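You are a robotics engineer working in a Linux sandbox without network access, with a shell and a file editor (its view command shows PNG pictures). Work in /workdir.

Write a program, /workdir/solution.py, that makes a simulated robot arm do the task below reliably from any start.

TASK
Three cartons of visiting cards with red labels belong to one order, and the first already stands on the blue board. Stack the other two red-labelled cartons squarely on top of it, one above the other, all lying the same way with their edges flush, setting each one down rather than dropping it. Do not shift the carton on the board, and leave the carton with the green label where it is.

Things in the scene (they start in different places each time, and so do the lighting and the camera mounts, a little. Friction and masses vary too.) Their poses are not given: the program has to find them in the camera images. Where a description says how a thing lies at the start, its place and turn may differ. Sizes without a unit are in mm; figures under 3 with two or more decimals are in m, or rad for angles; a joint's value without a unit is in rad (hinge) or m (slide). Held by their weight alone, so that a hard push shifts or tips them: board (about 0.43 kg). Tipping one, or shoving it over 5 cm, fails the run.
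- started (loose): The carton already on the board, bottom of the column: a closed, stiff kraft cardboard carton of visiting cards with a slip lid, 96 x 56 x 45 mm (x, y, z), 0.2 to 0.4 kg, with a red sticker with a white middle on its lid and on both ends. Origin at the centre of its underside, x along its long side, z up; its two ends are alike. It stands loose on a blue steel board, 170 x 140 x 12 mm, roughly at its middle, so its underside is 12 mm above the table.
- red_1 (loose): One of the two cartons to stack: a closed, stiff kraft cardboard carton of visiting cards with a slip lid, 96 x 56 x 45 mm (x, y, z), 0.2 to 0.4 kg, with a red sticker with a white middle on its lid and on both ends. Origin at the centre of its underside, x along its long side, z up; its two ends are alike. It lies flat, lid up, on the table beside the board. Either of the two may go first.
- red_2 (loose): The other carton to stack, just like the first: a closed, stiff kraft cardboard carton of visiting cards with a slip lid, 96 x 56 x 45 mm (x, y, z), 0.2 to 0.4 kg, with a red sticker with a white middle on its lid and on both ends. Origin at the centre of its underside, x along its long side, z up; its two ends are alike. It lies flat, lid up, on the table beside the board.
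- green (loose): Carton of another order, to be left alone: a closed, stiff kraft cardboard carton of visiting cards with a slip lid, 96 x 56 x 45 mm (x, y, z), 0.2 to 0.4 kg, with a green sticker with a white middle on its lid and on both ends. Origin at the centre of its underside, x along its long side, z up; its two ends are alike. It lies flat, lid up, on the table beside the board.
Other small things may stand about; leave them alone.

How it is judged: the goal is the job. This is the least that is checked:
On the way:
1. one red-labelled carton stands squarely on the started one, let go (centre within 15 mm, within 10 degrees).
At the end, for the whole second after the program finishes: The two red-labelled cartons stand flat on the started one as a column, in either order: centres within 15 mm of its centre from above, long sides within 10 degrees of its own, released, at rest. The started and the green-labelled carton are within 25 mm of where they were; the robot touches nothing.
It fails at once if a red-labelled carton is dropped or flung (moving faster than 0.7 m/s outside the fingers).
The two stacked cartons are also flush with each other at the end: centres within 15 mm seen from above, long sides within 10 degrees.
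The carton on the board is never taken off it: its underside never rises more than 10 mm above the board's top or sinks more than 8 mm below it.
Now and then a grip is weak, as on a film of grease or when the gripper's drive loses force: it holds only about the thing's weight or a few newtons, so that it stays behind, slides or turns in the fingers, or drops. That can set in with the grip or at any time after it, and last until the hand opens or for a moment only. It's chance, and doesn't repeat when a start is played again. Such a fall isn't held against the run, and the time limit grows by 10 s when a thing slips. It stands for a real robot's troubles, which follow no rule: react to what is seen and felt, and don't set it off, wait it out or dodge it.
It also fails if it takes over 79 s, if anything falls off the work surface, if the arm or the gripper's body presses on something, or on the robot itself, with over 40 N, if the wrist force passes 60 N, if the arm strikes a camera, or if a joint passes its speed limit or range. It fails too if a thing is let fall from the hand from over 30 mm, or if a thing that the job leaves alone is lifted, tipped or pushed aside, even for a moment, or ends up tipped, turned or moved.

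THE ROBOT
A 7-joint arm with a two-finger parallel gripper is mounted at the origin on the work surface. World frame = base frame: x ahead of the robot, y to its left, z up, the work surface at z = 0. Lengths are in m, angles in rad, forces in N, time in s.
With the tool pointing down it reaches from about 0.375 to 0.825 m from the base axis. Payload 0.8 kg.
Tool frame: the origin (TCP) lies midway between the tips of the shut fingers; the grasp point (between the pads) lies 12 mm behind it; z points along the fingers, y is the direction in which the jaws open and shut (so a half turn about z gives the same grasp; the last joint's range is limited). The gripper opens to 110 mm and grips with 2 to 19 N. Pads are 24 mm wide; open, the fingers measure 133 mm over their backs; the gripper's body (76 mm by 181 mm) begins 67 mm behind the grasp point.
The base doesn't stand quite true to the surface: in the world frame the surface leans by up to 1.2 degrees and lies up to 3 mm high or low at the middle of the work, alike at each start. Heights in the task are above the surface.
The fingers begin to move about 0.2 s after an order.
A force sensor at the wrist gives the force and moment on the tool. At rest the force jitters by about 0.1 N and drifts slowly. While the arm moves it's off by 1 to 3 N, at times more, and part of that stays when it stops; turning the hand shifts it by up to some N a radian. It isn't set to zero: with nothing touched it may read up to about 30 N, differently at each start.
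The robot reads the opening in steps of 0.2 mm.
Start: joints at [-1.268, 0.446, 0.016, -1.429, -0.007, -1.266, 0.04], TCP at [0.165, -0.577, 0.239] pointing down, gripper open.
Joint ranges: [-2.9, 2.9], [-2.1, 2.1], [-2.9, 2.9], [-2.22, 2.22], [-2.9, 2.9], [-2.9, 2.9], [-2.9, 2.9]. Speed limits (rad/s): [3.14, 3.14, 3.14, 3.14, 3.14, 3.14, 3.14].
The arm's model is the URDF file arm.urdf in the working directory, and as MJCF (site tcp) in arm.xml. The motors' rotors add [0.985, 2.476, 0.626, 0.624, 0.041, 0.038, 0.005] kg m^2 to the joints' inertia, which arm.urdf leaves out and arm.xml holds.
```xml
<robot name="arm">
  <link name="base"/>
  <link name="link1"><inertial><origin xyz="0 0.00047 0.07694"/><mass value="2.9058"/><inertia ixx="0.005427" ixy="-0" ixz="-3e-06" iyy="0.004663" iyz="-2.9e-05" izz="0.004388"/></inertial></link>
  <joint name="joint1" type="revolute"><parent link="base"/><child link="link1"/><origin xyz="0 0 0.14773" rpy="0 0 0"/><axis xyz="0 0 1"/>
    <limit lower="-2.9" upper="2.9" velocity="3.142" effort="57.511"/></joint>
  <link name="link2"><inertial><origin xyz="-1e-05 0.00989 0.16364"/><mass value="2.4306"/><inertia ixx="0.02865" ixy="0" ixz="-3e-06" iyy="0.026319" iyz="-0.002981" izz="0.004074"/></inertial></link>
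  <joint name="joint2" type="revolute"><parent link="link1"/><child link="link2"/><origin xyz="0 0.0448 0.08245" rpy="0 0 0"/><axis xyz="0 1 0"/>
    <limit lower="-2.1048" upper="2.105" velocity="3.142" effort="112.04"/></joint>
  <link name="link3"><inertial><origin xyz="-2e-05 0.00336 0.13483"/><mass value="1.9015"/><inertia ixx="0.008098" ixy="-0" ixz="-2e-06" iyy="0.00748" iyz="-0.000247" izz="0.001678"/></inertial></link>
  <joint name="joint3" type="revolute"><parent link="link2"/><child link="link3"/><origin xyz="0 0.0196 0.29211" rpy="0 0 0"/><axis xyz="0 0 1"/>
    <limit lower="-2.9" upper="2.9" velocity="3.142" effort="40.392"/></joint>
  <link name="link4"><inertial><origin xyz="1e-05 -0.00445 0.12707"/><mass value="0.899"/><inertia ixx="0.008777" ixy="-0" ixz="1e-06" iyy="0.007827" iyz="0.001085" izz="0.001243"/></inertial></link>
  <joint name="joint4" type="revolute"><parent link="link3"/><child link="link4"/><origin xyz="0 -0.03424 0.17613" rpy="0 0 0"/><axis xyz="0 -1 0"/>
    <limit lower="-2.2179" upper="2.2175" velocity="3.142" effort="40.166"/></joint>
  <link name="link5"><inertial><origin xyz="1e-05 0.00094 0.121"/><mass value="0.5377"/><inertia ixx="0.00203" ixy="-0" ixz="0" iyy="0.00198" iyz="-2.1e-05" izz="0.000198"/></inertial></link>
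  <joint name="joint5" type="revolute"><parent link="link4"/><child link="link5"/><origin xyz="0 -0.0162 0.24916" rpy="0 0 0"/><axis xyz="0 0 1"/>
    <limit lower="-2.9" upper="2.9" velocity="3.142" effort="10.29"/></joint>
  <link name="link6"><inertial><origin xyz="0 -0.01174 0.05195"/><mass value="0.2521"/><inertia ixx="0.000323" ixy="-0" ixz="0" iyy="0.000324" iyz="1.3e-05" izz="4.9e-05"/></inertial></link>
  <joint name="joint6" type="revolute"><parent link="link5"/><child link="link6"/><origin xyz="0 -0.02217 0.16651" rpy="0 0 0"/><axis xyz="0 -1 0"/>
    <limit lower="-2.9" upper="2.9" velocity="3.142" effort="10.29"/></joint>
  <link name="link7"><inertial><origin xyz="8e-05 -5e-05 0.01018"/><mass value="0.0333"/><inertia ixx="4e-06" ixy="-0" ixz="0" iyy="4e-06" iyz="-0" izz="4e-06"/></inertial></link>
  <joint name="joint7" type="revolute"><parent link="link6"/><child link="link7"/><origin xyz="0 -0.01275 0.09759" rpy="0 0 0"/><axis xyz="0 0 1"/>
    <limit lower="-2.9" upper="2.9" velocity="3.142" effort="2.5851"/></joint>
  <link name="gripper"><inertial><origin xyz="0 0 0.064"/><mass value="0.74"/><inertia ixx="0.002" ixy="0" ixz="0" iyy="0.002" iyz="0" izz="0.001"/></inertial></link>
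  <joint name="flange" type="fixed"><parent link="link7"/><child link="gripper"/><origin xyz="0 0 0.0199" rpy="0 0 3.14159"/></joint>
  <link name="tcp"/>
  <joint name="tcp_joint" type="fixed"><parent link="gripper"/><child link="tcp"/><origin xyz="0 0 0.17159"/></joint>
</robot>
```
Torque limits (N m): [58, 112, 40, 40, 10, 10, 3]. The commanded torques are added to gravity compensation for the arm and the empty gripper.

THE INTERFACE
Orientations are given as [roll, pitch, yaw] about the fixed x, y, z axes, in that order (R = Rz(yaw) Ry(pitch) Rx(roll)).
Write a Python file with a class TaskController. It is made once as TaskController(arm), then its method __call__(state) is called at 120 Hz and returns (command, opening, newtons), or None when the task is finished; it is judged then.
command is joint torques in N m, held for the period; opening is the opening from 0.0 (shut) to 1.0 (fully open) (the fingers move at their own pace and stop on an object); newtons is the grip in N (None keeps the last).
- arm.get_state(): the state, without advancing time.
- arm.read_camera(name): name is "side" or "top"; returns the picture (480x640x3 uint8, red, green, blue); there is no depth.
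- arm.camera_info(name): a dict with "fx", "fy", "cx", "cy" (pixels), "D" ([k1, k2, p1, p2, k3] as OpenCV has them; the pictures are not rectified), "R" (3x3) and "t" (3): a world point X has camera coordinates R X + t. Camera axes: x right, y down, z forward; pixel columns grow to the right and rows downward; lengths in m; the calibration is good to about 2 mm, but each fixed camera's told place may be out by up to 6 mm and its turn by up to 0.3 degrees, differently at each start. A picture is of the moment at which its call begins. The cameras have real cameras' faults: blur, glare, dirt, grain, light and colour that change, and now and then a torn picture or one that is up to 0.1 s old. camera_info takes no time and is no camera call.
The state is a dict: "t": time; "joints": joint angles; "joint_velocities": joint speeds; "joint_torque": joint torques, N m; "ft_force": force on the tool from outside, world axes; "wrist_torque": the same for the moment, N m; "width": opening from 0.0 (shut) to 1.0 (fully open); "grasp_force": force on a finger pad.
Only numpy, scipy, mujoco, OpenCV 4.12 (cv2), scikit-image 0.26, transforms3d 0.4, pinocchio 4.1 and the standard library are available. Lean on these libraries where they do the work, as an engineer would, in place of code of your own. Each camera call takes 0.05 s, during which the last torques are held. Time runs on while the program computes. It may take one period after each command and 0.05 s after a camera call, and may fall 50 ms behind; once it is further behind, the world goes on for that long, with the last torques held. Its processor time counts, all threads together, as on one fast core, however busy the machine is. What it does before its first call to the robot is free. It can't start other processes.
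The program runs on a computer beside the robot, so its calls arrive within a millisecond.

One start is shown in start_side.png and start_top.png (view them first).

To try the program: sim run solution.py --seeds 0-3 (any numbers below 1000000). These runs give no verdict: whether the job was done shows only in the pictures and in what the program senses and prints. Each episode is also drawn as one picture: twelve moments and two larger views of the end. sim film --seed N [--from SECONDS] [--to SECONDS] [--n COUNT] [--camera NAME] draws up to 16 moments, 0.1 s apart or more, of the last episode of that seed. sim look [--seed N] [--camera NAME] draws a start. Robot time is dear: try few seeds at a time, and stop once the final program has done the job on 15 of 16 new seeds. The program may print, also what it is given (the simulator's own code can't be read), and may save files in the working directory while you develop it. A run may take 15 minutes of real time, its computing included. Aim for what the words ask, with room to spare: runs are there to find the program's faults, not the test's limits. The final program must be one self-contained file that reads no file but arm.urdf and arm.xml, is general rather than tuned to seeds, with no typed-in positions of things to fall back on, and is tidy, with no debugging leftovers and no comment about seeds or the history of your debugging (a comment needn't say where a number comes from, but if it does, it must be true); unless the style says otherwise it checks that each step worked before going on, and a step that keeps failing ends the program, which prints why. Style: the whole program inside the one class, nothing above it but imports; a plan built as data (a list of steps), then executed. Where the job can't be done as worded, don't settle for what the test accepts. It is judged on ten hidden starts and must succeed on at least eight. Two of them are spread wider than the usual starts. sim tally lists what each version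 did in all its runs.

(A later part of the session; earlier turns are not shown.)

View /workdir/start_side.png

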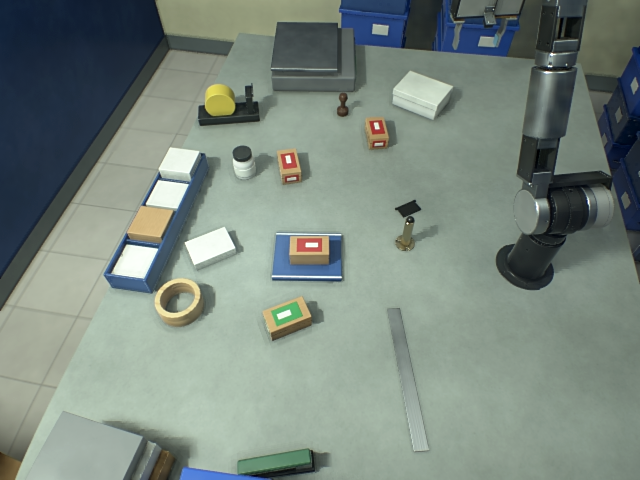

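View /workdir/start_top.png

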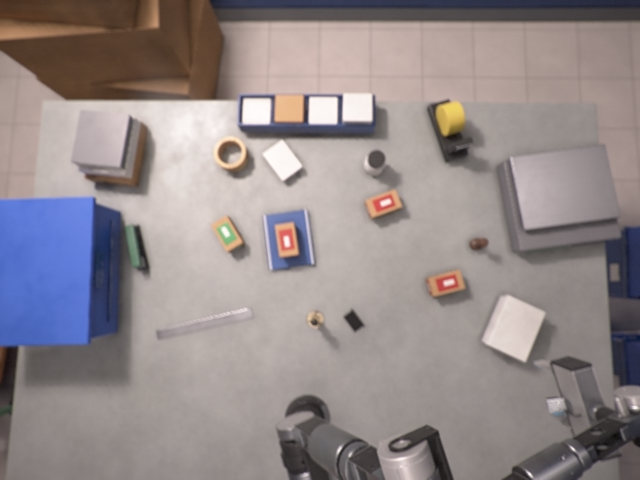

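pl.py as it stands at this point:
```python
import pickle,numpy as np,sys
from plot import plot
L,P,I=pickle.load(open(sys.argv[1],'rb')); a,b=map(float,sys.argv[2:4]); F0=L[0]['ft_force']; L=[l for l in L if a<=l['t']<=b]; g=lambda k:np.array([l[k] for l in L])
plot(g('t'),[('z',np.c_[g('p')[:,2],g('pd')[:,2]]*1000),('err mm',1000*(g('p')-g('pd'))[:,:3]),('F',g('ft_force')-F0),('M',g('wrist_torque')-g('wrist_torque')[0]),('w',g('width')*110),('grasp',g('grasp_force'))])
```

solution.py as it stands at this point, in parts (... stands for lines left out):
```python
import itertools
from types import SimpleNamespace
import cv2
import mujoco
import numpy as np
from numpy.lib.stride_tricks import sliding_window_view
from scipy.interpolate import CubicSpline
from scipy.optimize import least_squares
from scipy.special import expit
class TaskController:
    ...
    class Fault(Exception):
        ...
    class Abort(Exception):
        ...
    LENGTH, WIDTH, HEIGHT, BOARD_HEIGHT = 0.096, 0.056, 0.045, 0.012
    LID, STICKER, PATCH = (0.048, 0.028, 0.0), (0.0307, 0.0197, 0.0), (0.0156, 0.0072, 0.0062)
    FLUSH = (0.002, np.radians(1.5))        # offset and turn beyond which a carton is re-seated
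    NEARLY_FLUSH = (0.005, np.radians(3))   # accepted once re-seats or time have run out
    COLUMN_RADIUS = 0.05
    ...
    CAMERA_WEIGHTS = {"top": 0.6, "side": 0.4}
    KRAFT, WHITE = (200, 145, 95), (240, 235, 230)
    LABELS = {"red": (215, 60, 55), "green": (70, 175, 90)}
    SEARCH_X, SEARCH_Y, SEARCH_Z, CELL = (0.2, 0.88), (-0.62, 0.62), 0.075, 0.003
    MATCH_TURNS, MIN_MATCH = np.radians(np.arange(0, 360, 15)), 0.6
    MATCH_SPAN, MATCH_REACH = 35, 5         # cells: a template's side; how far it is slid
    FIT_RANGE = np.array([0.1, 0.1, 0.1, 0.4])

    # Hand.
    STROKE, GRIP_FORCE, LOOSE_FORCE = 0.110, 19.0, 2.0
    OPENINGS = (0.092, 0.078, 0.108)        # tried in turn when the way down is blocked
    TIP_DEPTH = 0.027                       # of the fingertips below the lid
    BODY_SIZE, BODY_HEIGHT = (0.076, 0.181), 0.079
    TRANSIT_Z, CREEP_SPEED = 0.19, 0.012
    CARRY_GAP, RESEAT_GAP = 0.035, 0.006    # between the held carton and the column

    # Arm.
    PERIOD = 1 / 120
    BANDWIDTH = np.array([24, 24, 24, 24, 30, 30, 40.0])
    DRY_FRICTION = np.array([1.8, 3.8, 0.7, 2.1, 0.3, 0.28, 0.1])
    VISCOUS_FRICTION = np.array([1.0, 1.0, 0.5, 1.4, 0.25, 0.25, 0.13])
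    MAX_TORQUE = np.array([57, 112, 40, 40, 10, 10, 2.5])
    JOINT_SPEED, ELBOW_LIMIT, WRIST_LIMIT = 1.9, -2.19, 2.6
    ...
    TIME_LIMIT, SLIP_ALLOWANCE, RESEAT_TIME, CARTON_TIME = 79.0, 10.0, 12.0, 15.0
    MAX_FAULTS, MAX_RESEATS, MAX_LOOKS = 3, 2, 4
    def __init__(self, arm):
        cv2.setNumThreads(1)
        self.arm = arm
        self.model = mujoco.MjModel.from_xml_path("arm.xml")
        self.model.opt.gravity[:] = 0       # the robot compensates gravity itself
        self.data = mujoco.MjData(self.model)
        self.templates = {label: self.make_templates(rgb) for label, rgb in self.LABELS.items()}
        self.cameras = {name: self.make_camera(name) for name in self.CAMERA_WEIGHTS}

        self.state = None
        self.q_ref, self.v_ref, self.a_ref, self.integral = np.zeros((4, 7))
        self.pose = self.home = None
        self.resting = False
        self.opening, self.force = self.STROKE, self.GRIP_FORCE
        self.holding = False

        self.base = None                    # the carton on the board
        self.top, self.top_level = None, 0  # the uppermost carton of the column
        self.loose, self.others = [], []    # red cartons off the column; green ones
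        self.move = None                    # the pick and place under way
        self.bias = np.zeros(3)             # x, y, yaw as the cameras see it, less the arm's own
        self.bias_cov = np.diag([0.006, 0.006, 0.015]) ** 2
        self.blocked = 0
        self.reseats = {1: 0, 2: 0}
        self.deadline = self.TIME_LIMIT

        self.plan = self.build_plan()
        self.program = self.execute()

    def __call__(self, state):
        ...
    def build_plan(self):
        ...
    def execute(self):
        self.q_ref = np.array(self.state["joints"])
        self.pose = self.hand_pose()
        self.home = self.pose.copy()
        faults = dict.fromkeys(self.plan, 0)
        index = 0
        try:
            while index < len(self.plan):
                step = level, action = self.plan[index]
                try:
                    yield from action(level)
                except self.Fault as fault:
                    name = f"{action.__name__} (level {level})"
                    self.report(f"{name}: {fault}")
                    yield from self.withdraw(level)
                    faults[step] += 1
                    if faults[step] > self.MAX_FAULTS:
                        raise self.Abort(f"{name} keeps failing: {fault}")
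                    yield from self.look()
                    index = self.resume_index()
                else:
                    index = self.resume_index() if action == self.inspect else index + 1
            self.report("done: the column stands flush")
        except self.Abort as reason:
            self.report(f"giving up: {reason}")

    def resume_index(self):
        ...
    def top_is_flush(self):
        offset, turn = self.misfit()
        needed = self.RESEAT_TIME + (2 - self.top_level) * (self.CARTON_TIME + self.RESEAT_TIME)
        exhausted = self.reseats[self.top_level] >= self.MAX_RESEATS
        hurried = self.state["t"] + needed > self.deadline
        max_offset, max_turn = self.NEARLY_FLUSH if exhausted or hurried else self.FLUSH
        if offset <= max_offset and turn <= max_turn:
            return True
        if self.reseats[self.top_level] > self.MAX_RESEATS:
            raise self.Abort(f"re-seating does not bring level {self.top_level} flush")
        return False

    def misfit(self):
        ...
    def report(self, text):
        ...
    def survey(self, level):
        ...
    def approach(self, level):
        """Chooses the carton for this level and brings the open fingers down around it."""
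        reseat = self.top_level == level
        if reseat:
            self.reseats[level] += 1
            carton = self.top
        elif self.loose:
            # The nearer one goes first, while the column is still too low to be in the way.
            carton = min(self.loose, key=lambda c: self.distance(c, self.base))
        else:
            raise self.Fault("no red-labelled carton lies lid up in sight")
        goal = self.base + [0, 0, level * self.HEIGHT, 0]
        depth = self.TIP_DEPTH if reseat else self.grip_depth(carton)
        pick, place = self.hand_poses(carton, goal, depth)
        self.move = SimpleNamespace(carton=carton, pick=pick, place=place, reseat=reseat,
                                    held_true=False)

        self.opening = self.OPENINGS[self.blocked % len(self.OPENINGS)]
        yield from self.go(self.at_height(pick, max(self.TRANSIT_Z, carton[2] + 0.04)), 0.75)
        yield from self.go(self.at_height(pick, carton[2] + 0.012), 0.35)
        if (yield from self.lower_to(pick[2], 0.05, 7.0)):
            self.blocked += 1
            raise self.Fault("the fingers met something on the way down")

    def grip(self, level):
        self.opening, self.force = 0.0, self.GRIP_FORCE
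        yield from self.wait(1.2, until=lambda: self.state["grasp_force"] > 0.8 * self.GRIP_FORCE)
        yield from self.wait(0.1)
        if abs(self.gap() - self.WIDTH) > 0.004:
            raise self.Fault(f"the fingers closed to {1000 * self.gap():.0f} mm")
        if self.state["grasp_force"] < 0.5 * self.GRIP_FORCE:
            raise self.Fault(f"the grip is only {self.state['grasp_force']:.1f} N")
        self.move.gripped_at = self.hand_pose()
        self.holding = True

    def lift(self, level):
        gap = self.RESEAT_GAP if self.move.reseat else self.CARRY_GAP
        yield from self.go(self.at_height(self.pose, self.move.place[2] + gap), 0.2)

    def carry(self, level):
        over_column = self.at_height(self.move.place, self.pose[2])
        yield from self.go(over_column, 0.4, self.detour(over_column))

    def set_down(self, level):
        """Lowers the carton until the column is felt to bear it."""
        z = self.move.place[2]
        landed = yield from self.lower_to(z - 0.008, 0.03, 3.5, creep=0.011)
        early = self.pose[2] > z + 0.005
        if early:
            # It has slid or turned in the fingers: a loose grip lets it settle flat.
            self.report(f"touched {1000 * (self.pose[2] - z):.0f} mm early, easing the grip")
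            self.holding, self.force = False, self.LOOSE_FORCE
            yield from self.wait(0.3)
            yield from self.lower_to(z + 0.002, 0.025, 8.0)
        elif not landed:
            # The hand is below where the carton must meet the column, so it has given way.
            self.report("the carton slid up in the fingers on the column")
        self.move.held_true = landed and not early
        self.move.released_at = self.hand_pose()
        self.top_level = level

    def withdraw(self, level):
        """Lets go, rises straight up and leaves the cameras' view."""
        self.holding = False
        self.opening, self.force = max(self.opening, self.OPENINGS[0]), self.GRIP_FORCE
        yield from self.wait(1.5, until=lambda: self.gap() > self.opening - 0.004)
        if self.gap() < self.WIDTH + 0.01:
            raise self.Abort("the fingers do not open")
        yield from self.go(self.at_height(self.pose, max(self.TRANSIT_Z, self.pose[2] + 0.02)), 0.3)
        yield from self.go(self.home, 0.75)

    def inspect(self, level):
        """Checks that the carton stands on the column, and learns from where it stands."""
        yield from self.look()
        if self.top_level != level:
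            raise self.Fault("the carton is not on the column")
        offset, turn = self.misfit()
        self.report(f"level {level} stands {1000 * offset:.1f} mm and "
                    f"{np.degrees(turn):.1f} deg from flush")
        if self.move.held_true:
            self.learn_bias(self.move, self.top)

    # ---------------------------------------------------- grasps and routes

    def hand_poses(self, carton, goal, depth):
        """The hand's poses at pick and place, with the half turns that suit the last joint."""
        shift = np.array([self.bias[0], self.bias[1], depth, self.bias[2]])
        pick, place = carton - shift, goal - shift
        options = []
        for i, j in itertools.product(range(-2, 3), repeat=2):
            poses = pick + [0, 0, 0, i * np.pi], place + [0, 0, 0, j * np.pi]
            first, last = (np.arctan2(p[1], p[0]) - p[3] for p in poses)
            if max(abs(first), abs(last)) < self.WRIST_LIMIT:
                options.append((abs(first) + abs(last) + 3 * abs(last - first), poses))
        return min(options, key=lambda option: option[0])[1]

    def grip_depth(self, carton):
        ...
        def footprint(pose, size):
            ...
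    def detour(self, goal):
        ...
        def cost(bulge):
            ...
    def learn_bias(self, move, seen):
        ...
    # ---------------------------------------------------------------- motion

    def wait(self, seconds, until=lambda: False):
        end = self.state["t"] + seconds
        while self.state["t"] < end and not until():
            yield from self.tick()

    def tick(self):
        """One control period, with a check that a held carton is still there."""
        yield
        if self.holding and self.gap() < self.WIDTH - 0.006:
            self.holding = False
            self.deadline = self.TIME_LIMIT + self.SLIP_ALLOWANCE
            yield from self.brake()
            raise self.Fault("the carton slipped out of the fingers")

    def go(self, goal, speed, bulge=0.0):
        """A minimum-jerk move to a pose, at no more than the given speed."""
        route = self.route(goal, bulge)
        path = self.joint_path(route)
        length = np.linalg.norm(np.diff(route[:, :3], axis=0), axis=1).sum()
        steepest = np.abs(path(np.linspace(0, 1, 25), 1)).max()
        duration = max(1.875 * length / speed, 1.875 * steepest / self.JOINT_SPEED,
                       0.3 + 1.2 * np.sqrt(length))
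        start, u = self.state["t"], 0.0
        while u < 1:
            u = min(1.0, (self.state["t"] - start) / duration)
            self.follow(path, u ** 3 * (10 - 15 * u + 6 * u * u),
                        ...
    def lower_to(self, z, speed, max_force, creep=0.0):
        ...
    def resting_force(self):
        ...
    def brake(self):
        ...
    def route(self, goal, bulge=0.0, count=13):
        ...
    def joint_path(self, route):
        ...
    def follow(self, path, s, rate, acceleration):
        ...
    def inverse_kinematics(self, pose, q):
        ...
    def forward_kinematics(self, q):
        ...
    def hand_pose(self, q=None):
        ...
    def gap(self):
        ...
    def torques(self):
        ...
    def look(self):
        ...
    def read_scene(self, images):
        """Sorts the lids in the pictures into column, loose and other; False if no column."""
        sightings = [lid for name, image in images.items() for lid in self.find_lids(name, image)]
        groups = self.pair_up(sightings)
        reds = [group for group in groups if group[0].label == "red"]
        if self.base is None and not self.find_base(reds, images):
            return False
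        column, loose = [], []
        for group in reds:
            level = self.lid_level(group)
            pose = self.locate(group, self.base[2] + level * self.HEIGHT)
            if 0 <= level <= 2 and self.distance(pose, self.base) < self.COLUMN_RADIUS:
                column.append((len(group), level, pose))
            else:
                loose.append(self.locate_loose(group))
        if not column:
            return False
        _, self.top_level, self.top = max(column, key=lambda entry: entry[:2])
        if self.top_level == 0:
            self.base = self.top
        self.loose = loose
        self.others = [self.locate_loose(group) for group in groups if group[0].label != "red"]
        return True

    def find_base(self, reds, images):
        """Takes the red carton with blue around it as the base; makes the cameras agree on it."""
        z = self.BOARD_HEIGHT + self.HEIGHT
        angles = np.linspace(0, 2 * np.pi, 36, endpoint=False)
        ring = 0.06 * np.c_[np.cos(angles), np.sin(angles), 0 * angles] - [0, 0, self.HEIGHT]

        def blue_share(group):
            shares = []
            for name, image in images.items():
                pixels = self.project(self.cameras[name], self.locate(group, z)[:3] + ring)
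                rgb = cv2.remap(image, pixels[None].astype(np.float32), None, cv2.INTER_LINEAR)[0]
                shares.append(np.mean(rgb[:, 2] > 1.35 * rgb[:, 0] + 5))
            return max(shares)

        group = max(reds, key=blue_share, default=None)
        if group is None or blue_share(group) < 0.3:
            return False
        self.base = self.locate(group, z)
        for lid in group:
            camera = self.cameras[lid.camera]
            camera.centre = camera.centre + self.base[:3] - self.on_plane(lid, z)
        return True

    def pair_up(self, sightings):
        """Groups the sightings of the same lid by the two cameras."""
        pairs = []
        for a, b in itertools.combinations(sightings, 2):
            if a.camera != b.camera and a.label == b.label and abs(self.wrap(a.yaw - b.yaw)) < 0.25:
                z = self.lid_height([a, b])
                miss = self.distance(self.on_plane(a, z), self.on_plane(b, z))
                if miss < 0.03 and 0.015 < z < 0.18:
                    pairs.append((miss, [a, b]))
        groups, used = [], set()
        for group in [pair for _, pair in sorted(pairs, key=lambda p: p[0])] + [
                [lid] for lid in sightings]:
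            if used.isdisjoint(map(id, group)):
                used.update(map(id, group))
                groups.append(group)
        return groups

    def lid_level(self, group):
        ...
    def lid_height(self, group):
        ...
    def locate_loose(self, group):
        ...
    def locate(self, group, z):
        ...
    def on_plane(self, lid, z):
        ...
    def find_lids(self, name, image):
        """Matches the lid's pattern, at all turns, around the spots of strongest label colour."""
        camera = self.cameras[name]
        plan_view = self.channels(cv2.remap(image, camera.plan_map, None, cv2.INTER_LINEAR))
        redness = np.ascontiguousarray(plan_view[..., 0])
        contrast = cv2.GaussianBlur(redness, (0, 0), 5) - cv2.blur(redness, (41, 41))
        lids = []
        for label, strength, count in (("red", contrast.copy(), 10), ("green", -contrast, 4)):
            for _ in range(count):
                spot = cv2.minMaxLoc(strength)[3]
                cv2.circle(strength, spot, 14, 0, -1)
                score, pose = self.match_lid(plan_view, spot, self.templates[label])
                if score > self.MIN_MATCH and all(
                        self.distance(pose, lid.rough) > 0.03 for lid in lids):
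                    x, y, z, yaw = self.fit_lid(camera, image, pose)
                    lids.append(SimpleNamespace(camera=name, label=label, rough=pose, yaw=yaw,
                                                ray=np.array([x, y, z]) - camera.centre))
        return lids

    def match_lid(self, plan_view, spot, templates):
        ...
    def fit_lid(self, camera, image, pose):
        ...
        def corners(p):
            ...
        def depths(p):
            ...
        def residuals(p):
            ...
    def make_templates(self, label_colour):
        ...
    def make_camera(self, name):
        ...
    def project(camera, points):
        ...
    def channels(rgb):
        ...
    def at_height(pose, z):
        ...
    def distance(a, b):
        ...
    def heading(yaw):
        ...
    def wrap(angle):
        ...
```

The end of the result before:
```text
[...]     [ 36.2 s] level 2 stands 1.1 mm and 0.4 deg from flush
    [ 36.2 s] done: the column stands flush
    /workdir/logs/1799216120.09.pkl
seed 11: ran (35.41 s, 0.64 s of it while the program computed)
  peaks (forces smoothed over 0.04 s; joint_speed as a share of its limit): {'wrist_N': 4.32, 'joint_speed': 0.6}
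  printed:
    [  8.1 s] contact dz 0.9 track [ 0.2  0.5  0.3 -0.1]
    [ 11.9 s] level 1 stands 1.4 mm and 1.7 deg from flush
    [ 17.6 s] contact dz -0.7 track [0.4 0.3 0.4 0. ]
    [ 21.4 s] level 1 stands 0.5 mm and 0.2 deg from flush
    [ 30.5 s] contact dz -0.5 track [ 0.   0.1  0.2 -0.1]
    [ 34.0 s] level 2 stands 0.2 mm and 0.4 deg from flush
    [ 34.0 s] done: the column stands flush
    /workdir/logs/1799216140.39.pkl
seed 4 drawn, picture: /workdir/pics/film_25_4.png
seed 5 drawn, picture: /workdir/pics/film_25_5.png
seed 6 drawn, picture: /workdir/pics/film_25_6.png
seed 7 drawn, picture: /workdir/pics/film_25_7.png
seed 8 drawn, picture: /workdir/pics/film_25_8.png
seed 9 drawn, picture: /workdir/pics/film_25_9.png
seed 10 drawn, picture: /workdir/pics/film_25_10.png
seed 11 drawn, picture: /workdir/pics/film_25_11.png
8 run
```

```bash
cd /workdir; cat > scan.py <<'E'
import pickle,numpy as np,glob,sys
for f in sorted(glob.glob('logs/1*.pkl'))[-int(sys.argv[1]):]:
    L,P,I=pickle.load(open(f,'rb')); g=lambda k:np.array([l[k] for l in L]); h=g('hold'); t=g('t')
    e=np.flatnonzero(np.diff(h.astype(int),append=0)); 
    print(f,[(round(t[a],1),round(g('grasp_force')[a+1:b].min(),1),round(110*g('width')[a+1:b].min(),1)) for a,b in zip(e[::2],e[1::2])], 'err',np.abs(g('p')-g('pd'))[60:,:3][np.diff(t,prepend=0)[60:]<.01].max().round(4))
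E
python scan.py 12 | sed 's/np.float64//g'
cat > inj.txt <<'E'


_Logged = TaskController
class TaskController(_Logged):
    """Test only: loosens or opens the hand once."""
    def __init__(s, arm):
        super().__init__(arm); s.t_inj=None; s.done_inj=False
    def arm_inj(s, name, level):
        if (name, level)==(STEP,LEVEL) and s.t_inj is None and not s.move.reseat: s.t_inj=s.state['t']+DELAY
    def lift(s,level): s.arm_inj('lift',level); yield from super().lift(level)
    def carry(s,level): s.arm_inj('carry',level); yield from super().carry(level)
    def set_down(s,level): s.arm_inj('set_down',level); yield from super().set_down(level)
    def __call__(s, st):
        r=super().__call__(st)
        if r is not None and s.t_inj is not None and s.t_inj<=st['t']<s.t_inj+DUR and s.holding:
            return r[0], (OPEN/110 if OPEN else r[1]), 2.0
        return r
E
mk(){ (cat solution.py wrap.txt inj.txt; echo "STEP,LEVEL,DELAY,DUR,OPEN=$2") > $1; }
mk t1.py "'carry',2,0.4,0.35,57.0"; sim run t1.py --seeds 12-13
mk t2.py "'lift',1,0.1,9,0"; sim run t2.py --seeds 14
```

```text
logs/1799215925.77.pkl [((4.6), (18.9), (56.0)), ((16.4), (16.0), (56.0))] err 0.0017
logs/1799215940.52.pkl [((4.6), (18.9), (56.0)), ((15.3), (18.9), (56.0)), ((25.2), (18.9), (56.0))] err 0.0014
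logs/1799215942.48.pkl [((4.8), (19.0), (56.0)), ((17.1), (18.9), (56.0)), ((26.1), (18.9), (56.0))] err 0.0012
logs/1799215942.69.pkl [((4.6), (18.9), (56.0)), ((16.6), (18.9), (56.0)), ((25.0), (18.9), (56.0))] err 0.0013
logs/1799216042.92.pkl [((5.6), (18.9), (56.0)), ((16.4), (18.9), (56.0))] err 0.002
logs/1799216042.97.pkl [((5.0), (19.0), (56.0)), ((17.3), (18.9), (56.0))] err 0.0019
logs/1799216043.44.pkl [((5.0), (18.9), (56.0)), ((16.2), (18.9), (56.0))] err 0.0018
logs/1799216063.88.pkl [((5.9), (18.9), (56.0)), ((18.2), (19.0), (56.0)), ((27.5), (19.0), (56.0))] err 0.002
logs/1799216120.09.pkl [((4.9), (18.9), (56.0)), ((17.1), (19.0), (56.0)), ((28.0), (18.9), (56.0))] err 0.0016
logs/1799216122.28.pkl [((4.5), (18.9), (56.0)), ((15.7), (18.9), (56.0)), ((26.0), (19.0), (56.0))] err 0.0016
logs/1799216137.93.pkl [((4.6), (19.0), (56.0)), ((16.3), (19.0), (56.0)), ((25.4), (19.0), (56.0)), ((38.5), (19.0), (56.0))] err 0.0017
logs/1799216140.39.pkl [((4.0), (18.7), (56.2)), ((16.0), (18.8), (56.2)), ((25.3), (18.8), (56.2))] err 0.0017
seed 12: ran (40.28 s, 0.67 s of it while the program computed)
  peaks (forces smoothed over 0.04 s; joint_speed as a share of its limit): {'wrist_N': 5.48, 'joint_speed': 0.49}
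  printed:
    [  0.4 s] look lvl 0 top [607.1  36.2  57.  268.9] loose [[545.0, 251.0, 44.0, 160.0], [495.0, -183.0, 45.0, 220.0]] bias [0. 0. 0.]
    [  8.6 s] touched 14 mm early, easing the grip
    [  9.6 s] contact dz 2.0 track [ 0.3  0.4  0.1 -0.1]
    [ 13.2 s] look lvl 1 top [609.1  40.  102.   89. ] loose [[495.0, -183.0, 45.0, 220.0]] bias [0. 0. 0.]
    [ 13.3 s] level 1 stands 4.3 mm and 0.2 deg from flush
    [ 19.2 s] contact dz -0.4 track [-0.1 -0.1  0.2 -0. ]
    [ 22.9 s] look lvl 1 top [608.6  36.2 102.   89.1] loose [[495.0, -183.0, 45.0, 220.0]] bias [0. 0. 0.]
    [ 23.0 s] level 1 stands 1.6 mm and 0.3 deg from flush
    [ 29.3 s] carry (level 2): the carton slipped out of the fingers
    [ 33.2 s] look lvl 1 top [608.8  36.8 102.   88.9] loose [] bias [ 1.7 -0.   0.2]
    [ 33.3 s] approach (level 2): no red-labelled carton lies lid up in sight
    [ 34.7 s] look lvl 1 top [608.8  36.8 102.   88.9] loose [] bias [ 1.7 -0.   0.2]
    [ 34.8 s] approach (level 2): no red-labelled carton lies lid up in sight
    [ 36.2 s] look lvl 1 top [608.8  36.9 102.   88.9] loose [] bias [ 1.7 -0.   0.2]
    [ 36.3 s] approach (level 2): no red-labelled carton lies lid up in sight
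    [ 37.6 s] look lvl 1 top [608.8  36.9 102.   88.9] loose [] bias [ 1.7 -0.   0.2]
    [ 37.8 s] approach (level 2): no red-labelled carton lies lid up in sight
    [ 38.8 s] giving up: approach (level 2) keeps failing: no red-labelled carton lies lid up in sight
    /workdir/logs/1799216258.72.pkl
seed 13: ran (43.83 s, 0.54 s of it while the program computed)
  peaks (forces smoothed over 0.04 s; joint_speed as a share of its limit): {'wrist_N': 4.3, 'joint_speed': 0.6}
  printed:
    [  0.4 s] look lvl 0 top [615.3 -31.8  57.  326. ] loose [[404.0, -330.0, 52.0, 22.0], [545.0, -237.0, 48.0, 236.0]] bias [0. 0. 0.]
    [  8.4 s] contact dz 0.3 track [ 0.3  0.1  0.5 -0.1]
    [ 12.0 s] look lvl 1 top [619.5 -30.9 102.  325.7] loose [[404.0, -330.0, 52.0, 22.0]] bias [0. 0. 0.]
    [ 12.1 s] level 1 stands 4.3 mm and 0.4 deg from flush
    [ 17.9 s] contact dz -0.3 track [ 0.1 -0.   0.2 -0. ]
    [ 21.4 s] look lvl 1 top [615.1 -32.1 102.  326.1] loose [[404.0, -330.0, 52.0, 22.0]] bias [ 1.5  2.4 -0.2]
    [ 21.6 s] level 1 stands 0.3 mm and 0.0 deg from flush
    [ 27.6 s] carry (level 2): the carton slipped out of the fingers
    [ 31.0 s] look lvl 1 top [615.2 -32.1 102.  326. ] loose [[510.0, -261.0, 49.0, 347.0]] bias [ 1.5  2.1 -0.2]
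    [ 38.9 s] contact dz 0.2 track [ 0.1  0.4  0.3 -0. ]
    [ 42.3 s] look lvl 2 top [615.5 -31.6 147.  325.6] loose [] bias [ 1.5  2.1 -0.2]
    [ 42.4 s] level 2 stands 0.4 mm and 0.4 deg from flush
    [ 42.4 s] done: the column stands flush
    /workdir/logs/1799216253.11.pkl
seed 12 drawn, picture: /workdir/pics/film_27_12.png
seed 13 drawn, picture: /workdir/pics/film_27_13.png
2 run
seed 14: ran (37.04 s, 0.53 s of it while the program computed)
  peaks (forces smoothed over 0.04 s; joint_speed as a share of its limit): {'wrist_N': 3.32, 'joint_speed': 0.6}
  printed:
    [  0.4 s] look lvl 0 top [595.   88.9  57.  232.1] loose [[678.0, -181.0, 46.0, 266.0], [421.0, 221.0, 47.0, 182.0]] bias [0. 0. 0.]
    [  9.2 s] contact dz -0.2 track [ 0.3  0.5  0.6 -0.1]
    [ 13.0 s] look lvl 1 top [595.3  92.9 102.  232.4] loose [[678.0, -181.0, 46.0, 266.0]] bias [0. 0. 0.]
    [ 13.2 s] level 1 stands 4.0 mm and 0.3 deg from flush
    [ 19.4 s] contact dz -1.1 track [ 0.9 -0.1  0.9 -0. ]
    [ 23.1 s] look lvl 1 top [595.9  88.9 102.  231.9] loose [[678.0, -181.0, 46.0, 266.0]] bias [-1.   2.3  0.4]
    [ 23.4 s] level 1 stands 0.8 mm and 0.1 deg from flush
    [ 31.9 s] contact dz -0.3 track [0.3 0.2 0.4 0. ]
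    [ 35.6 s] look lvl 2 top [595.1  89.4 147.  232. ] loose [] bias [-1.   2.3  0.3]
    [ 35.6 s] level 2 stands 0.5 mm and 0.0 deg from flush
    [ 35.6 s] done: the column stands flush
    /workdir/logs/1799216331.90.pkl
seed 14 drawn, picture: /workdir/pics/film_28_14.png
1 run
```

```bash
cd /workdir; python pl.py logs/1799216258.72.pkl 4 11; cat > last.py <<'E'
import pickle,sys,cv2,numpy as np
ims=[]
for f in sys.argv[1:]:
    L,P,I=pickle.load(open(f,'rb')); im=P[-1][1]
    ims.append(np.hstack([cv2.resize(im['side'][90:370,170:450,::-1],None,fx=2.5,fy=2.5,interpolation=cv2.INTER_CUBIC),cv2.resize(im['top'][100:380,190:490,::-1],None,fx=2.5,fy=2.5,interpolation=cv2.INTER_CUBIC)]))
cv2.imwrite('pics/m.png',np.vstack(ims))
E
python last.py logs/1799216258.72.pkl
```

View /workdir/pics/p.png

View /workdir/pics/m.png

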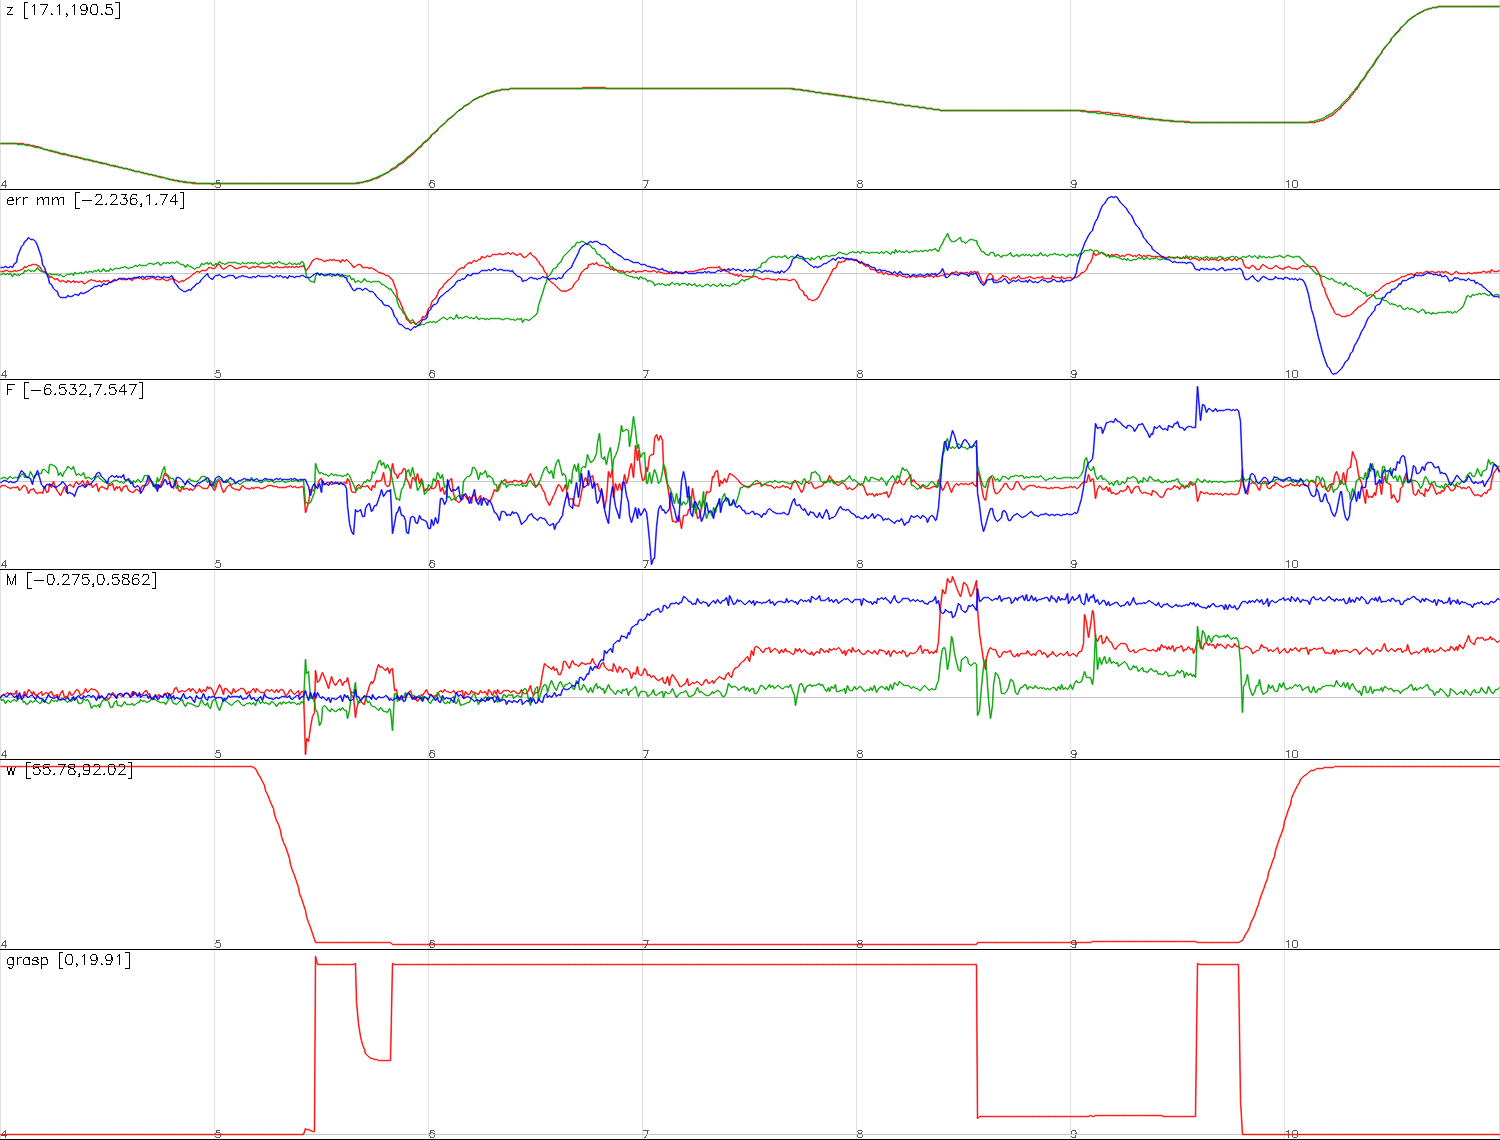

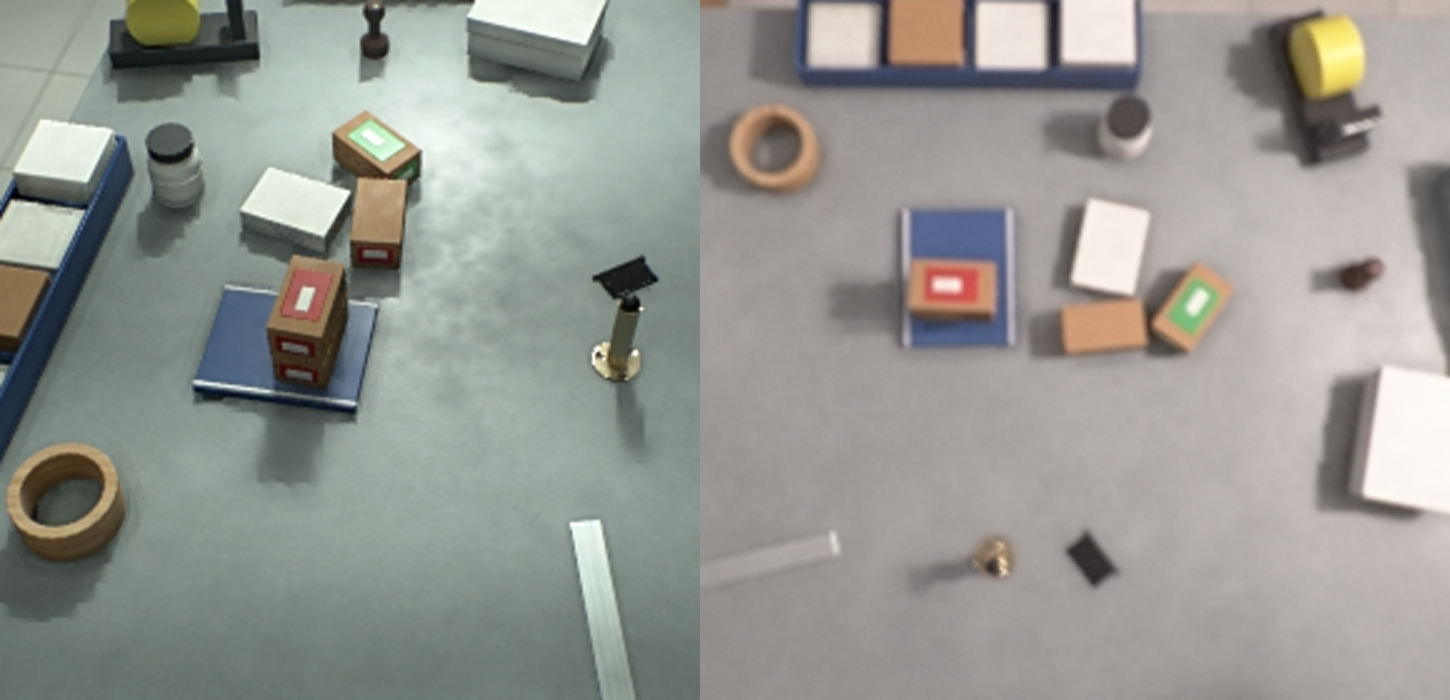

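```bash
cd /workdir; python - <<'E'
s=open('solution.py').read()
def rep(a,b):
    global s
    assert s.count(a)==1,a
    s=s.replace(a,b)
a=s.index('    def set_down'); b=s.index('    def inspect')
s=s[:a]+'''    def set_down(self, level):
        self.move.held_true = yield from self.land(self.move.place[2])
        self.move.released_at = self.hand_pose()
        self.top_level = level

    def put_back(self):
        """Returns a carton that is coming loose to where it was picked up."""
        pick = self.move.pick
        over_start = self.at_height(pick, self.pose[2])
        try:
            yield from self.go(over_start, 0.4, self.detour(over_start))
            yield from self.go(self.at_height(pick, min(self.pose[2], pick[2] + 0.055)), 0.2)
            yield from self.land(pick[2])
        except self.Fault as fault:
            self.report(f"put_back: {fault}")

    def land(self, z):
        """Lowers the carton until it is borne; returns whether that was felt where expected."""
        self.carrying = False
        felt = yield from self.lower_to(z - 0.008, 0.03, 3.5, creep=0.011)
        early = self.pose[2] > z + 0.005
        if early:
            # It has slid or turned in the fingers: a loose grip lets it settle flat.
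            self.report(f"touched {1000 * (self.pose[2] - z):.0f} mm early, easing the grip")
            self.holding, self.force = False, self.LOOSE_FORCE
            yield from self.wait(0.3)
            yield from self.lower_to(z + 0.002, 0.025, 8.0)
        elif not felt:
            # The hand is lower than the carton can go, so the grip has given way to it.
            self.report("no push felt on landing: the carton has slid up in the fingers")
        return felt and not early

    def withdraw(self, level):
        """Lets go, rises straight up and leaves the cameras' view."""
        self.holding = self.carrying = False
        self.opening, self.force = self.free_opening, self.GRIP_FORCE
        yield from self.wait(1.5, until=lambda: self.gap() > self.opening - 0.004)
        if self.gap() < self.WIDTH + 0.005:
            raise self.Abort("the fingers do not open")
        yield from self.go(self.at_height(self.pose, max(self.TRANSIT_Z, self.pose[2] + 0.02)), 0.3)
        yield from self.go(self.home, 0.75)

'''+s[b:]
a=s.index('    def tick'); b=s.index('    def go(')
s=s[:a]+'''    def tick(self):
        """One control period, with a check on the carton in the hand."""
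        yield
        if self.holding and self.gap() < self.WIDTH - 0.006:
            self.holding = self.carrying = False
            self.deadline = self.TIME_LIMIT + self.SLIP_ALLOWANCE
            yield from self.brake()
            raise self.Fault("the carton slipped out of the fingers")
        # Once over the column, the nearest place to set a loosening carton down is its goal.
        if (self.carrying and self.state["grasp_force"] < 0.9 * self.GRIP_FORCE
                and self.distance(self.hand_pose(), self.move.place) > self.COLUMN_RADIUS):
            self.carrying = False
            yield from self.brake()
            raise self.Fault("the grip weakened")

'''+s[b:]
rep('''                    yield from self.withdraw(level)
''','''                    if self.holding:
                        yield from self.put_back()
                    yield from self.withdraw(level)
''')
rep("        self.holding = True\n","        self.holding = self.carrying = True\n")
rep('''self.GRIP_FORCE
        self.holding = False

''','''self.GRIP_FORCE
        self.free_opening = self.OPENINGS[0]
        self.holding = self.carrying = False

''')
rep("        self.opening = self.OPENINGS[self","        self.opening = self.free_opening = self.OPENINGS[self")
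rep('''on the way down")
''','''on the way down")
        self.blocked = 0
''')
rep("(0.092, 0.078, 0.108)        # tried","(0.092, 0.076, 0.108, 0.068)  # tried")
rep('''self.state["grasp_force"] > 0.8 * self.GRIP_FORCE)''','''self.state["grasp_force"] > 0.9 * self.GRIP_FORCE)''')
rep('''self.state["grasp_force"] < 0.5 * self.GRIP_FORCE''','''self.state["grasp_force"] < 0.9 * self.GRIP_FORCE''')
rep('''bring level {self.top_level} flush")
''','''bring level {self.top_level} flush")
        if self.state["t"] + self.RESEAT_TIME > self.deadline:
            raise self.Abort(f"no time is left to bring level {self.top_level} flush")
''')
rep("itertools.product(range(-2, 3), repeat=2)","itertools.product((-1, 0, 1), repeat=2)")
rep('''                    lids.append(SimpleNamespace(camera=name, label=label, rough=pose, yaw=yaw,
                                                ray=np.array([x, y, z]) - camera.centre))''','''                    lids.append(SimpleNamespace(
                        camera=name, label=label, rough=pose, yaw=self.wrap(yaw),
                        ray=np.array([x, y, z]) - camera.centre))''')
rep("        self.loose = loose\n","        self.loose = loose[:2 - self.top_level]     # those that both cameras see come first\n")
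open('solution.py','w').write(s)
E
cat > off2.py <<'E'
import pickle,glob,numpy as np,copy
from solution import TaskController as T
class A:
    def __init__(s,I): s.I=I
    def camera_info(s,n): return s.I[n]
S=[]
class L(T):
    def match_lid(s,*a):
        r=super().match_lid(*a); S.append(r[0]); return r
worst={'top':[], 'side':[]}
for f in sorted(glob.glob('logs/1*.pkl')):
    _,P,I=pickle.load(open(f,'rb')); ref=L(A(I)); out=[]
    for t,ims in P: ref.read_scene(ims); out.append((ref.top_level,ref.top-ref.base,len(ref.loose),ref.base))
    for keep in worst:
        c=T(A(I))
        for (t,ims),o in zip(P,out):
            c.top_level=o[0]
            ok=c.read_scene({n:(v if n==keep else v*0+255) for n,v in ims.items()})
            if not ok or c.top_level!=o[0] or len(c.loose)!=o[2]: print(f,keep,round(t,1),ok,c.top_level,o[0],len(c.loose),o[2]); continue
            worst[keep].append([np.hypot(*(c.top-c.base-o[1])[:2])*1000,c.distance(c.base,o[3])*1000])
print(np.histogram(S,np.arange(.3,1.01,.05)))
for k,v in worst.items(): print(k,np.max(v,0),np.mean(v,0))
E
OMP_NUM_THREADS=1 python off2.py
```

```text
logs/1799215942.69.pkl top 0.4 False 0 0 0 2
logs/1799215942.69.pkl top 12.2 False 1 1 0 1
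logs/1799215942.69.pkl top 21.5 False 1 1 0 1
logs/1799215942.69.pkl top 33.7 False 2 2 0 0
logs/1799216258.72.pkl side 0.4 True 0 0 1 2
logs/1799216258.72.pkl side 13.2 True 1 1 0 1
logs/1799216258.72.pkl side 22.9 True 1 1 0 1
(array([168,  76,  24,  24,  35,  24,  46,  46,  20,  14,  19,  56, 235,
        36]), array([0.3 , 0.35, 0.4 , 0.45, 0.5 , 0.55, 0.6 , 0.65, 0.7 , 0.75, 0.8 ,
       0.85, 0.9 , 0.95, 1.  ]))
top [0.37735197 5.40929736] [0.10013137 2.63872731]
side [0.56243623 8.11394604] [0.16093855 4.18901446]
```

```bash
cd /workdir; cat > off3.py <<'E'
import pickle,glob,numpy as np,cv2
from solution import TaskController as T
class A:
    def __init__(s,I): s.I=I
    def camera_info(s,n): return s.I[n]
S=[]
class L(T):
    def match_lid(s,pv,spot,tp):
        r=super().match_lid(pv,spot,tp); s.sc[id(r[1])]=r; return r
crops=[]; n=0; good=[]
for f in sorted(glob.glob('logs/1*.pkl')):
    _,P,I=pickle.load(open(f,'rb')); c=L(A(I))
    for t,ims in P[:4]:
        c.sc={}; G=c.pair_up([l for k in ims for l in c.find_lids(k,ims[k])])
        for g in G:
            for l in g:
                sc=c.sc[id(l.rough)][0]
                if len(g)==1 or sc<.78:
                    u,v=c.project(c.cameras[l.camera],l.rough[None,:3])[0]
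                    im=cv2.resize(cv2.getRectSubPix(ims[l.camera],(60,60),(u,v))[...,::-1],None,fx=3,fy=3,interpolation=cv2.INTER_CUBIC); cv2.putText(im,f'{l.label} {len(g)} {sc:.2f}',(2,14),0,.55,(0,255,255),2); crops.append(im)
                else: good.append(sc)
print(len(crops),len(good),np.percentile(good,[0,5,50]))
crops=crops[:64]
while len(crops)%8: crops.append(crops[0]*0)
cv2.imwrite('pics/m.png',np.vstack([np.hstack(crops[i:i+8]) for i in range(0,len(crops),8)]))
E
OMP_NUM_THREADS=1 python off3.py
```

View /workdir/pics/m.png

```text
11 314 [0.78231078 0.86197467 0.92381197]
```

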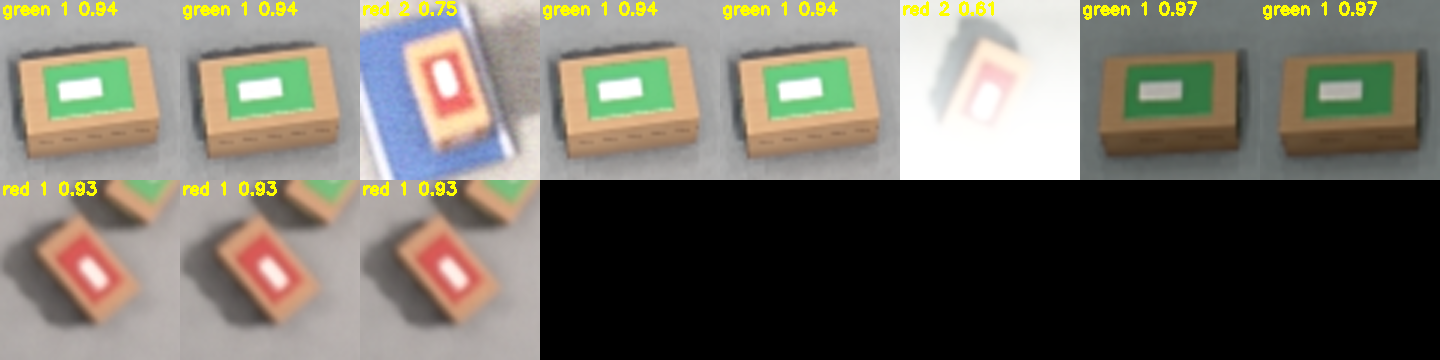

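```bash
cd /workdir; python - <<'E'
s=open('solution.py').read()
a=s.index('        lids = []\n'); b=s.index('    def match_lid')
s=s[:a]+'''        matches = []
        for label, strength, count in (("red", contrast.copy(), 10), ("green", -contrast, 6)):
            for _ in range(count):
                spot = cv2.minMaxLoc(strength)[3]
                cv2.circle(strength, spot, 14, 0, -1)
                matches.append((*self.match_lid(plan_view, spot, self.templates[label]), label))
        lids = []
        for score, rough, label in sorted(matches, key=lambda match: -match[0]):
            if score > self.MIN_MATCH and all(self.distance(rough, l.rough) > 0.035 for l in lids):
                pose = self.fit_lid(camera, image, rough)
                lids.append(SimpleNamespace(camera=name, label=label, rough=rough,
                                            ray=pose[:3] - camera.centre, yaw=self.wrap(pose[3])))
        return lids

'''.replace("self.distance(rough, l.rough) > 0.035 for l in lids):","\n                    self.distance(rough, lid.rough) > 0.035 for lid in lids):")+s[b:]
a=s.index('    def find_base'); b=s.index('    def pair_up')
s=s[:a]+'''    def find_base(self, reds, images):
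        """Takes the red carton with blue around it as the base; False if there is none."""
        z = self.BOARD_HEIGHT + self.HEIGHT
        angles = np.linspace(0, 2 * np.pi, 36, endpoint=False)
        ring = 0.06 * np.c_[np.cos(angles), np.sin(angles), 0 * angles] - [0, 0, self.HEIGHT]

        def blueness(rgb):
            return np.log((rgb[..., 2] + 10.0) / (rgb[..., 0] + 10.0))

        def blue_share(group):
            shares = []
            for name, image in images.items():
                pixels = self.project(self.cameras[name], self.locate(group, z)[:3] + ring)
                rgb = cv2.remap(image, pixels[None].astype(np.float32), None, cv2.INTER_LINEAR)
                shares.append(np.mean(blueness(rgb) > np.median(blueness(image[::8, ::8])) + 0.2))
            return np.mean(shares)

        base = max(reds, key=blue_share, default=None)
        if base is None or blue_share(base) < 0.15:
            return False
        anchor = base if len(base) > 1 else reds[0]
        self.align_cameras(anchor, z if anchor is base else self.HEIGHT)
        self.base = self.locate(base, z)
        return True

    def align_cameras(self, group, z):
        """Shifts the cameras' told places so that they agree on a lid of known height."""
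        agreed = self.locate(group, z)[:3]
        for lid in group:
            self.cameras[lid.camera].centre += agreed - self.on_plane(lid, z)

'''+s[b:]
open('solution.py','w').write(s)
E
sed 's/        base = max(reds, key=blue_share, default=None)/        print(np.round(sorted(map(blue_share,reds)),2))\n&/' solution.py > /tmp/s2.py
cat > off4.py <<'E'
import pickle,glob,sys
sys.path.insert(0,'/tmp')
from s2 import TaskController as T
class A:
    def __init__(s,I): s.I=I
    def camera_info(s,n): return s.I[n]
for f in sorted(glob.glob('logs/1*.pkl')):
    _,P,I=pickle.load(open(f,'rb')); T(A(I)).read_scene(P[0][1])
E
python off4.py; OMP_NUM_THREADS=1 python off2.py
cat solution.py wrap.txt > dev.py
mk(){ (cat solution.py wrap.txt inj.txt; echo "STEP,LEVEL,DELAY,DUR,OPEN=$2") > $1; }
mk t1.py "'carry',2,0.2,0.3,0"; mk t2.py "'lift',1,0.1,9,0"; mk t3.py "'set_down',2,0.3,0.3,57"
(sim run t1.py --seeds 15; sim run t2.py --seeds 16; sim run t3.py --seeds 17) | grep -v "look lvl"
```

```text
[0.   0.   0.72]
[0.   0.   0.79]
[0.   0.   0.72]
[0.   0.   0.54]
[0.   0.   0.74]
[0.   0.   0.62]
[0.   0.   0.69]
[0.   0.   0.65]
[0.   0.   0.61]
[0.   0.   0.57]
[0.   0.   0.61]
[0.   0.   0.81]
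[0.   0.   0.53]
[0.   0.   0.62]
[0.   0.   0.61]
logs/1799216258.72.pkl side 0.4 True 0 0 1 2
logs/1799216258.72.pkl side 13.2 True 1 1 0 1
logs/1799216258.72.pkl side 22.9 True 1 1 0 1
(array([200, 139,  30,  24,  35,  24,  46,  46,  20,  14,  19,  56, 238,
        36]), array([0.3 , 0.35, 0.4 , 0.45, 0.5 , 0.55, 0.6 , 0.65, 0.7 , 0.75, 0.8 ,
       0.85, 0.9 , 0.95, 1.  ]))
top [0.40260188 5.40929736] [0.10927589 2.69240175]
side [0.56243623 8.11394604] [0.16093588 4.18901446]
seed 15: ran (49.57 s, 0.75 s of it while the program computed)
  peaks (forces smoothed over 0.04 s; joint_speed as a share of its limit): {'wrist_N': 4.59, 'joint_speed': 0.58}
  printed:
    [  9.2 s] contact dz 0.7 track [ 0.4  0.3  0.5 -0.1]
    [ 13.1 s] level 1 stands 4.1 mm and 0.9 deg from flush
    [ 19.1 s] contact dz -0.3 track [-0.  -0.3  0.2  0.1]
    [ 23.1 s] level 1 stands 0.1 mm and 0.4 deg from flush
    [ 28.6 s] carry (level 2): the grip weakened
    [ 44.3 s] contact dz -1.4 track [0.2 0.1 0.4 0. ]
    [ 48.1 s] level 2 stands 0.4 mm and 0.1 deg from flush
    [ 48.1 s] done: the column stands flush
    /workdir/logs/1799216731.24.pkl
seed 15 drawn, picture: /workdir/pics/film_29_15.png
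1 run
seed 16: ran (53.0 s, 0.86 s of it while the program computed)
  peaks (forces smoothed over 0.04 s; joint_speed as a share of its limit): {'wrist_N': 4.26, 'joint_speed': 0.58}
  printed:
    [  4.7 s] lift (level 1): the grip weakened
    [ 13.3 s] lift (level 1): the grip weakened
    [ 25.0 s] contact dz 1.1 track [ 0.3  0.4  0.4 -0.1]
    [ 28.7 s] level 1 stands 7.9 mm and 0.2 deg from flush
    [ 34.5 s] contact dz -0.9 track [ 0.3 -0.2  0.6 -0.1]
    [ 38.2 s] level 1 stands 0.2 mm and 0.8 deg from flush
    [ 48.0 s] contact dz -1.9 track [ 0.2  0.3  0.3 -0.1]
    [ 51.6 s] level 2 stands 0.2 mm and 0.2 deg from flush
    [ 51.6 s] done: the column stands flush
    /workdir/logs/1799216857.59.pkl
seed 16 drawn, picture: /workdir/pics/film_30_16.png
1 run
seed 17: ran (35.25 s, 0.5 s of it while the program computed)
  peaks (forces smoothed over 0.04 s; joint_speed as a share of its limit): {'wrist_N': 5.48, 'joint_speed': 0.44}
  printed:
    [  8.0 s] contact dz 1.6 track [ 0.3  0.   0.3 -0. ]
    [ 11.3 s] level 1 stands 0.4 mm and 0.0 deg from flush
    [ 20.6 s] touched 25 mm early, easing the grip
    [ 22.1 s] contact dz 2.0 track [-0.3 -0.1 -0.1 -0. ]
    [ 25.3 s] level 2 stands 9.4 mm and 1.1 deg from flush
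    [ 30.6 s] contact dz -0.5 track [ 0.   0.1  0.1 -0. ]
    [ 33.9 s] level 2 stands 0.5 mm and 0.1 deg from flush
    [ 33.9 s] done: the column stands flush
    /workdir/logs/1799216980.29.pkl
seed 17 drawn, picture: /workdir/pics/film_31_17.png
1 run
```

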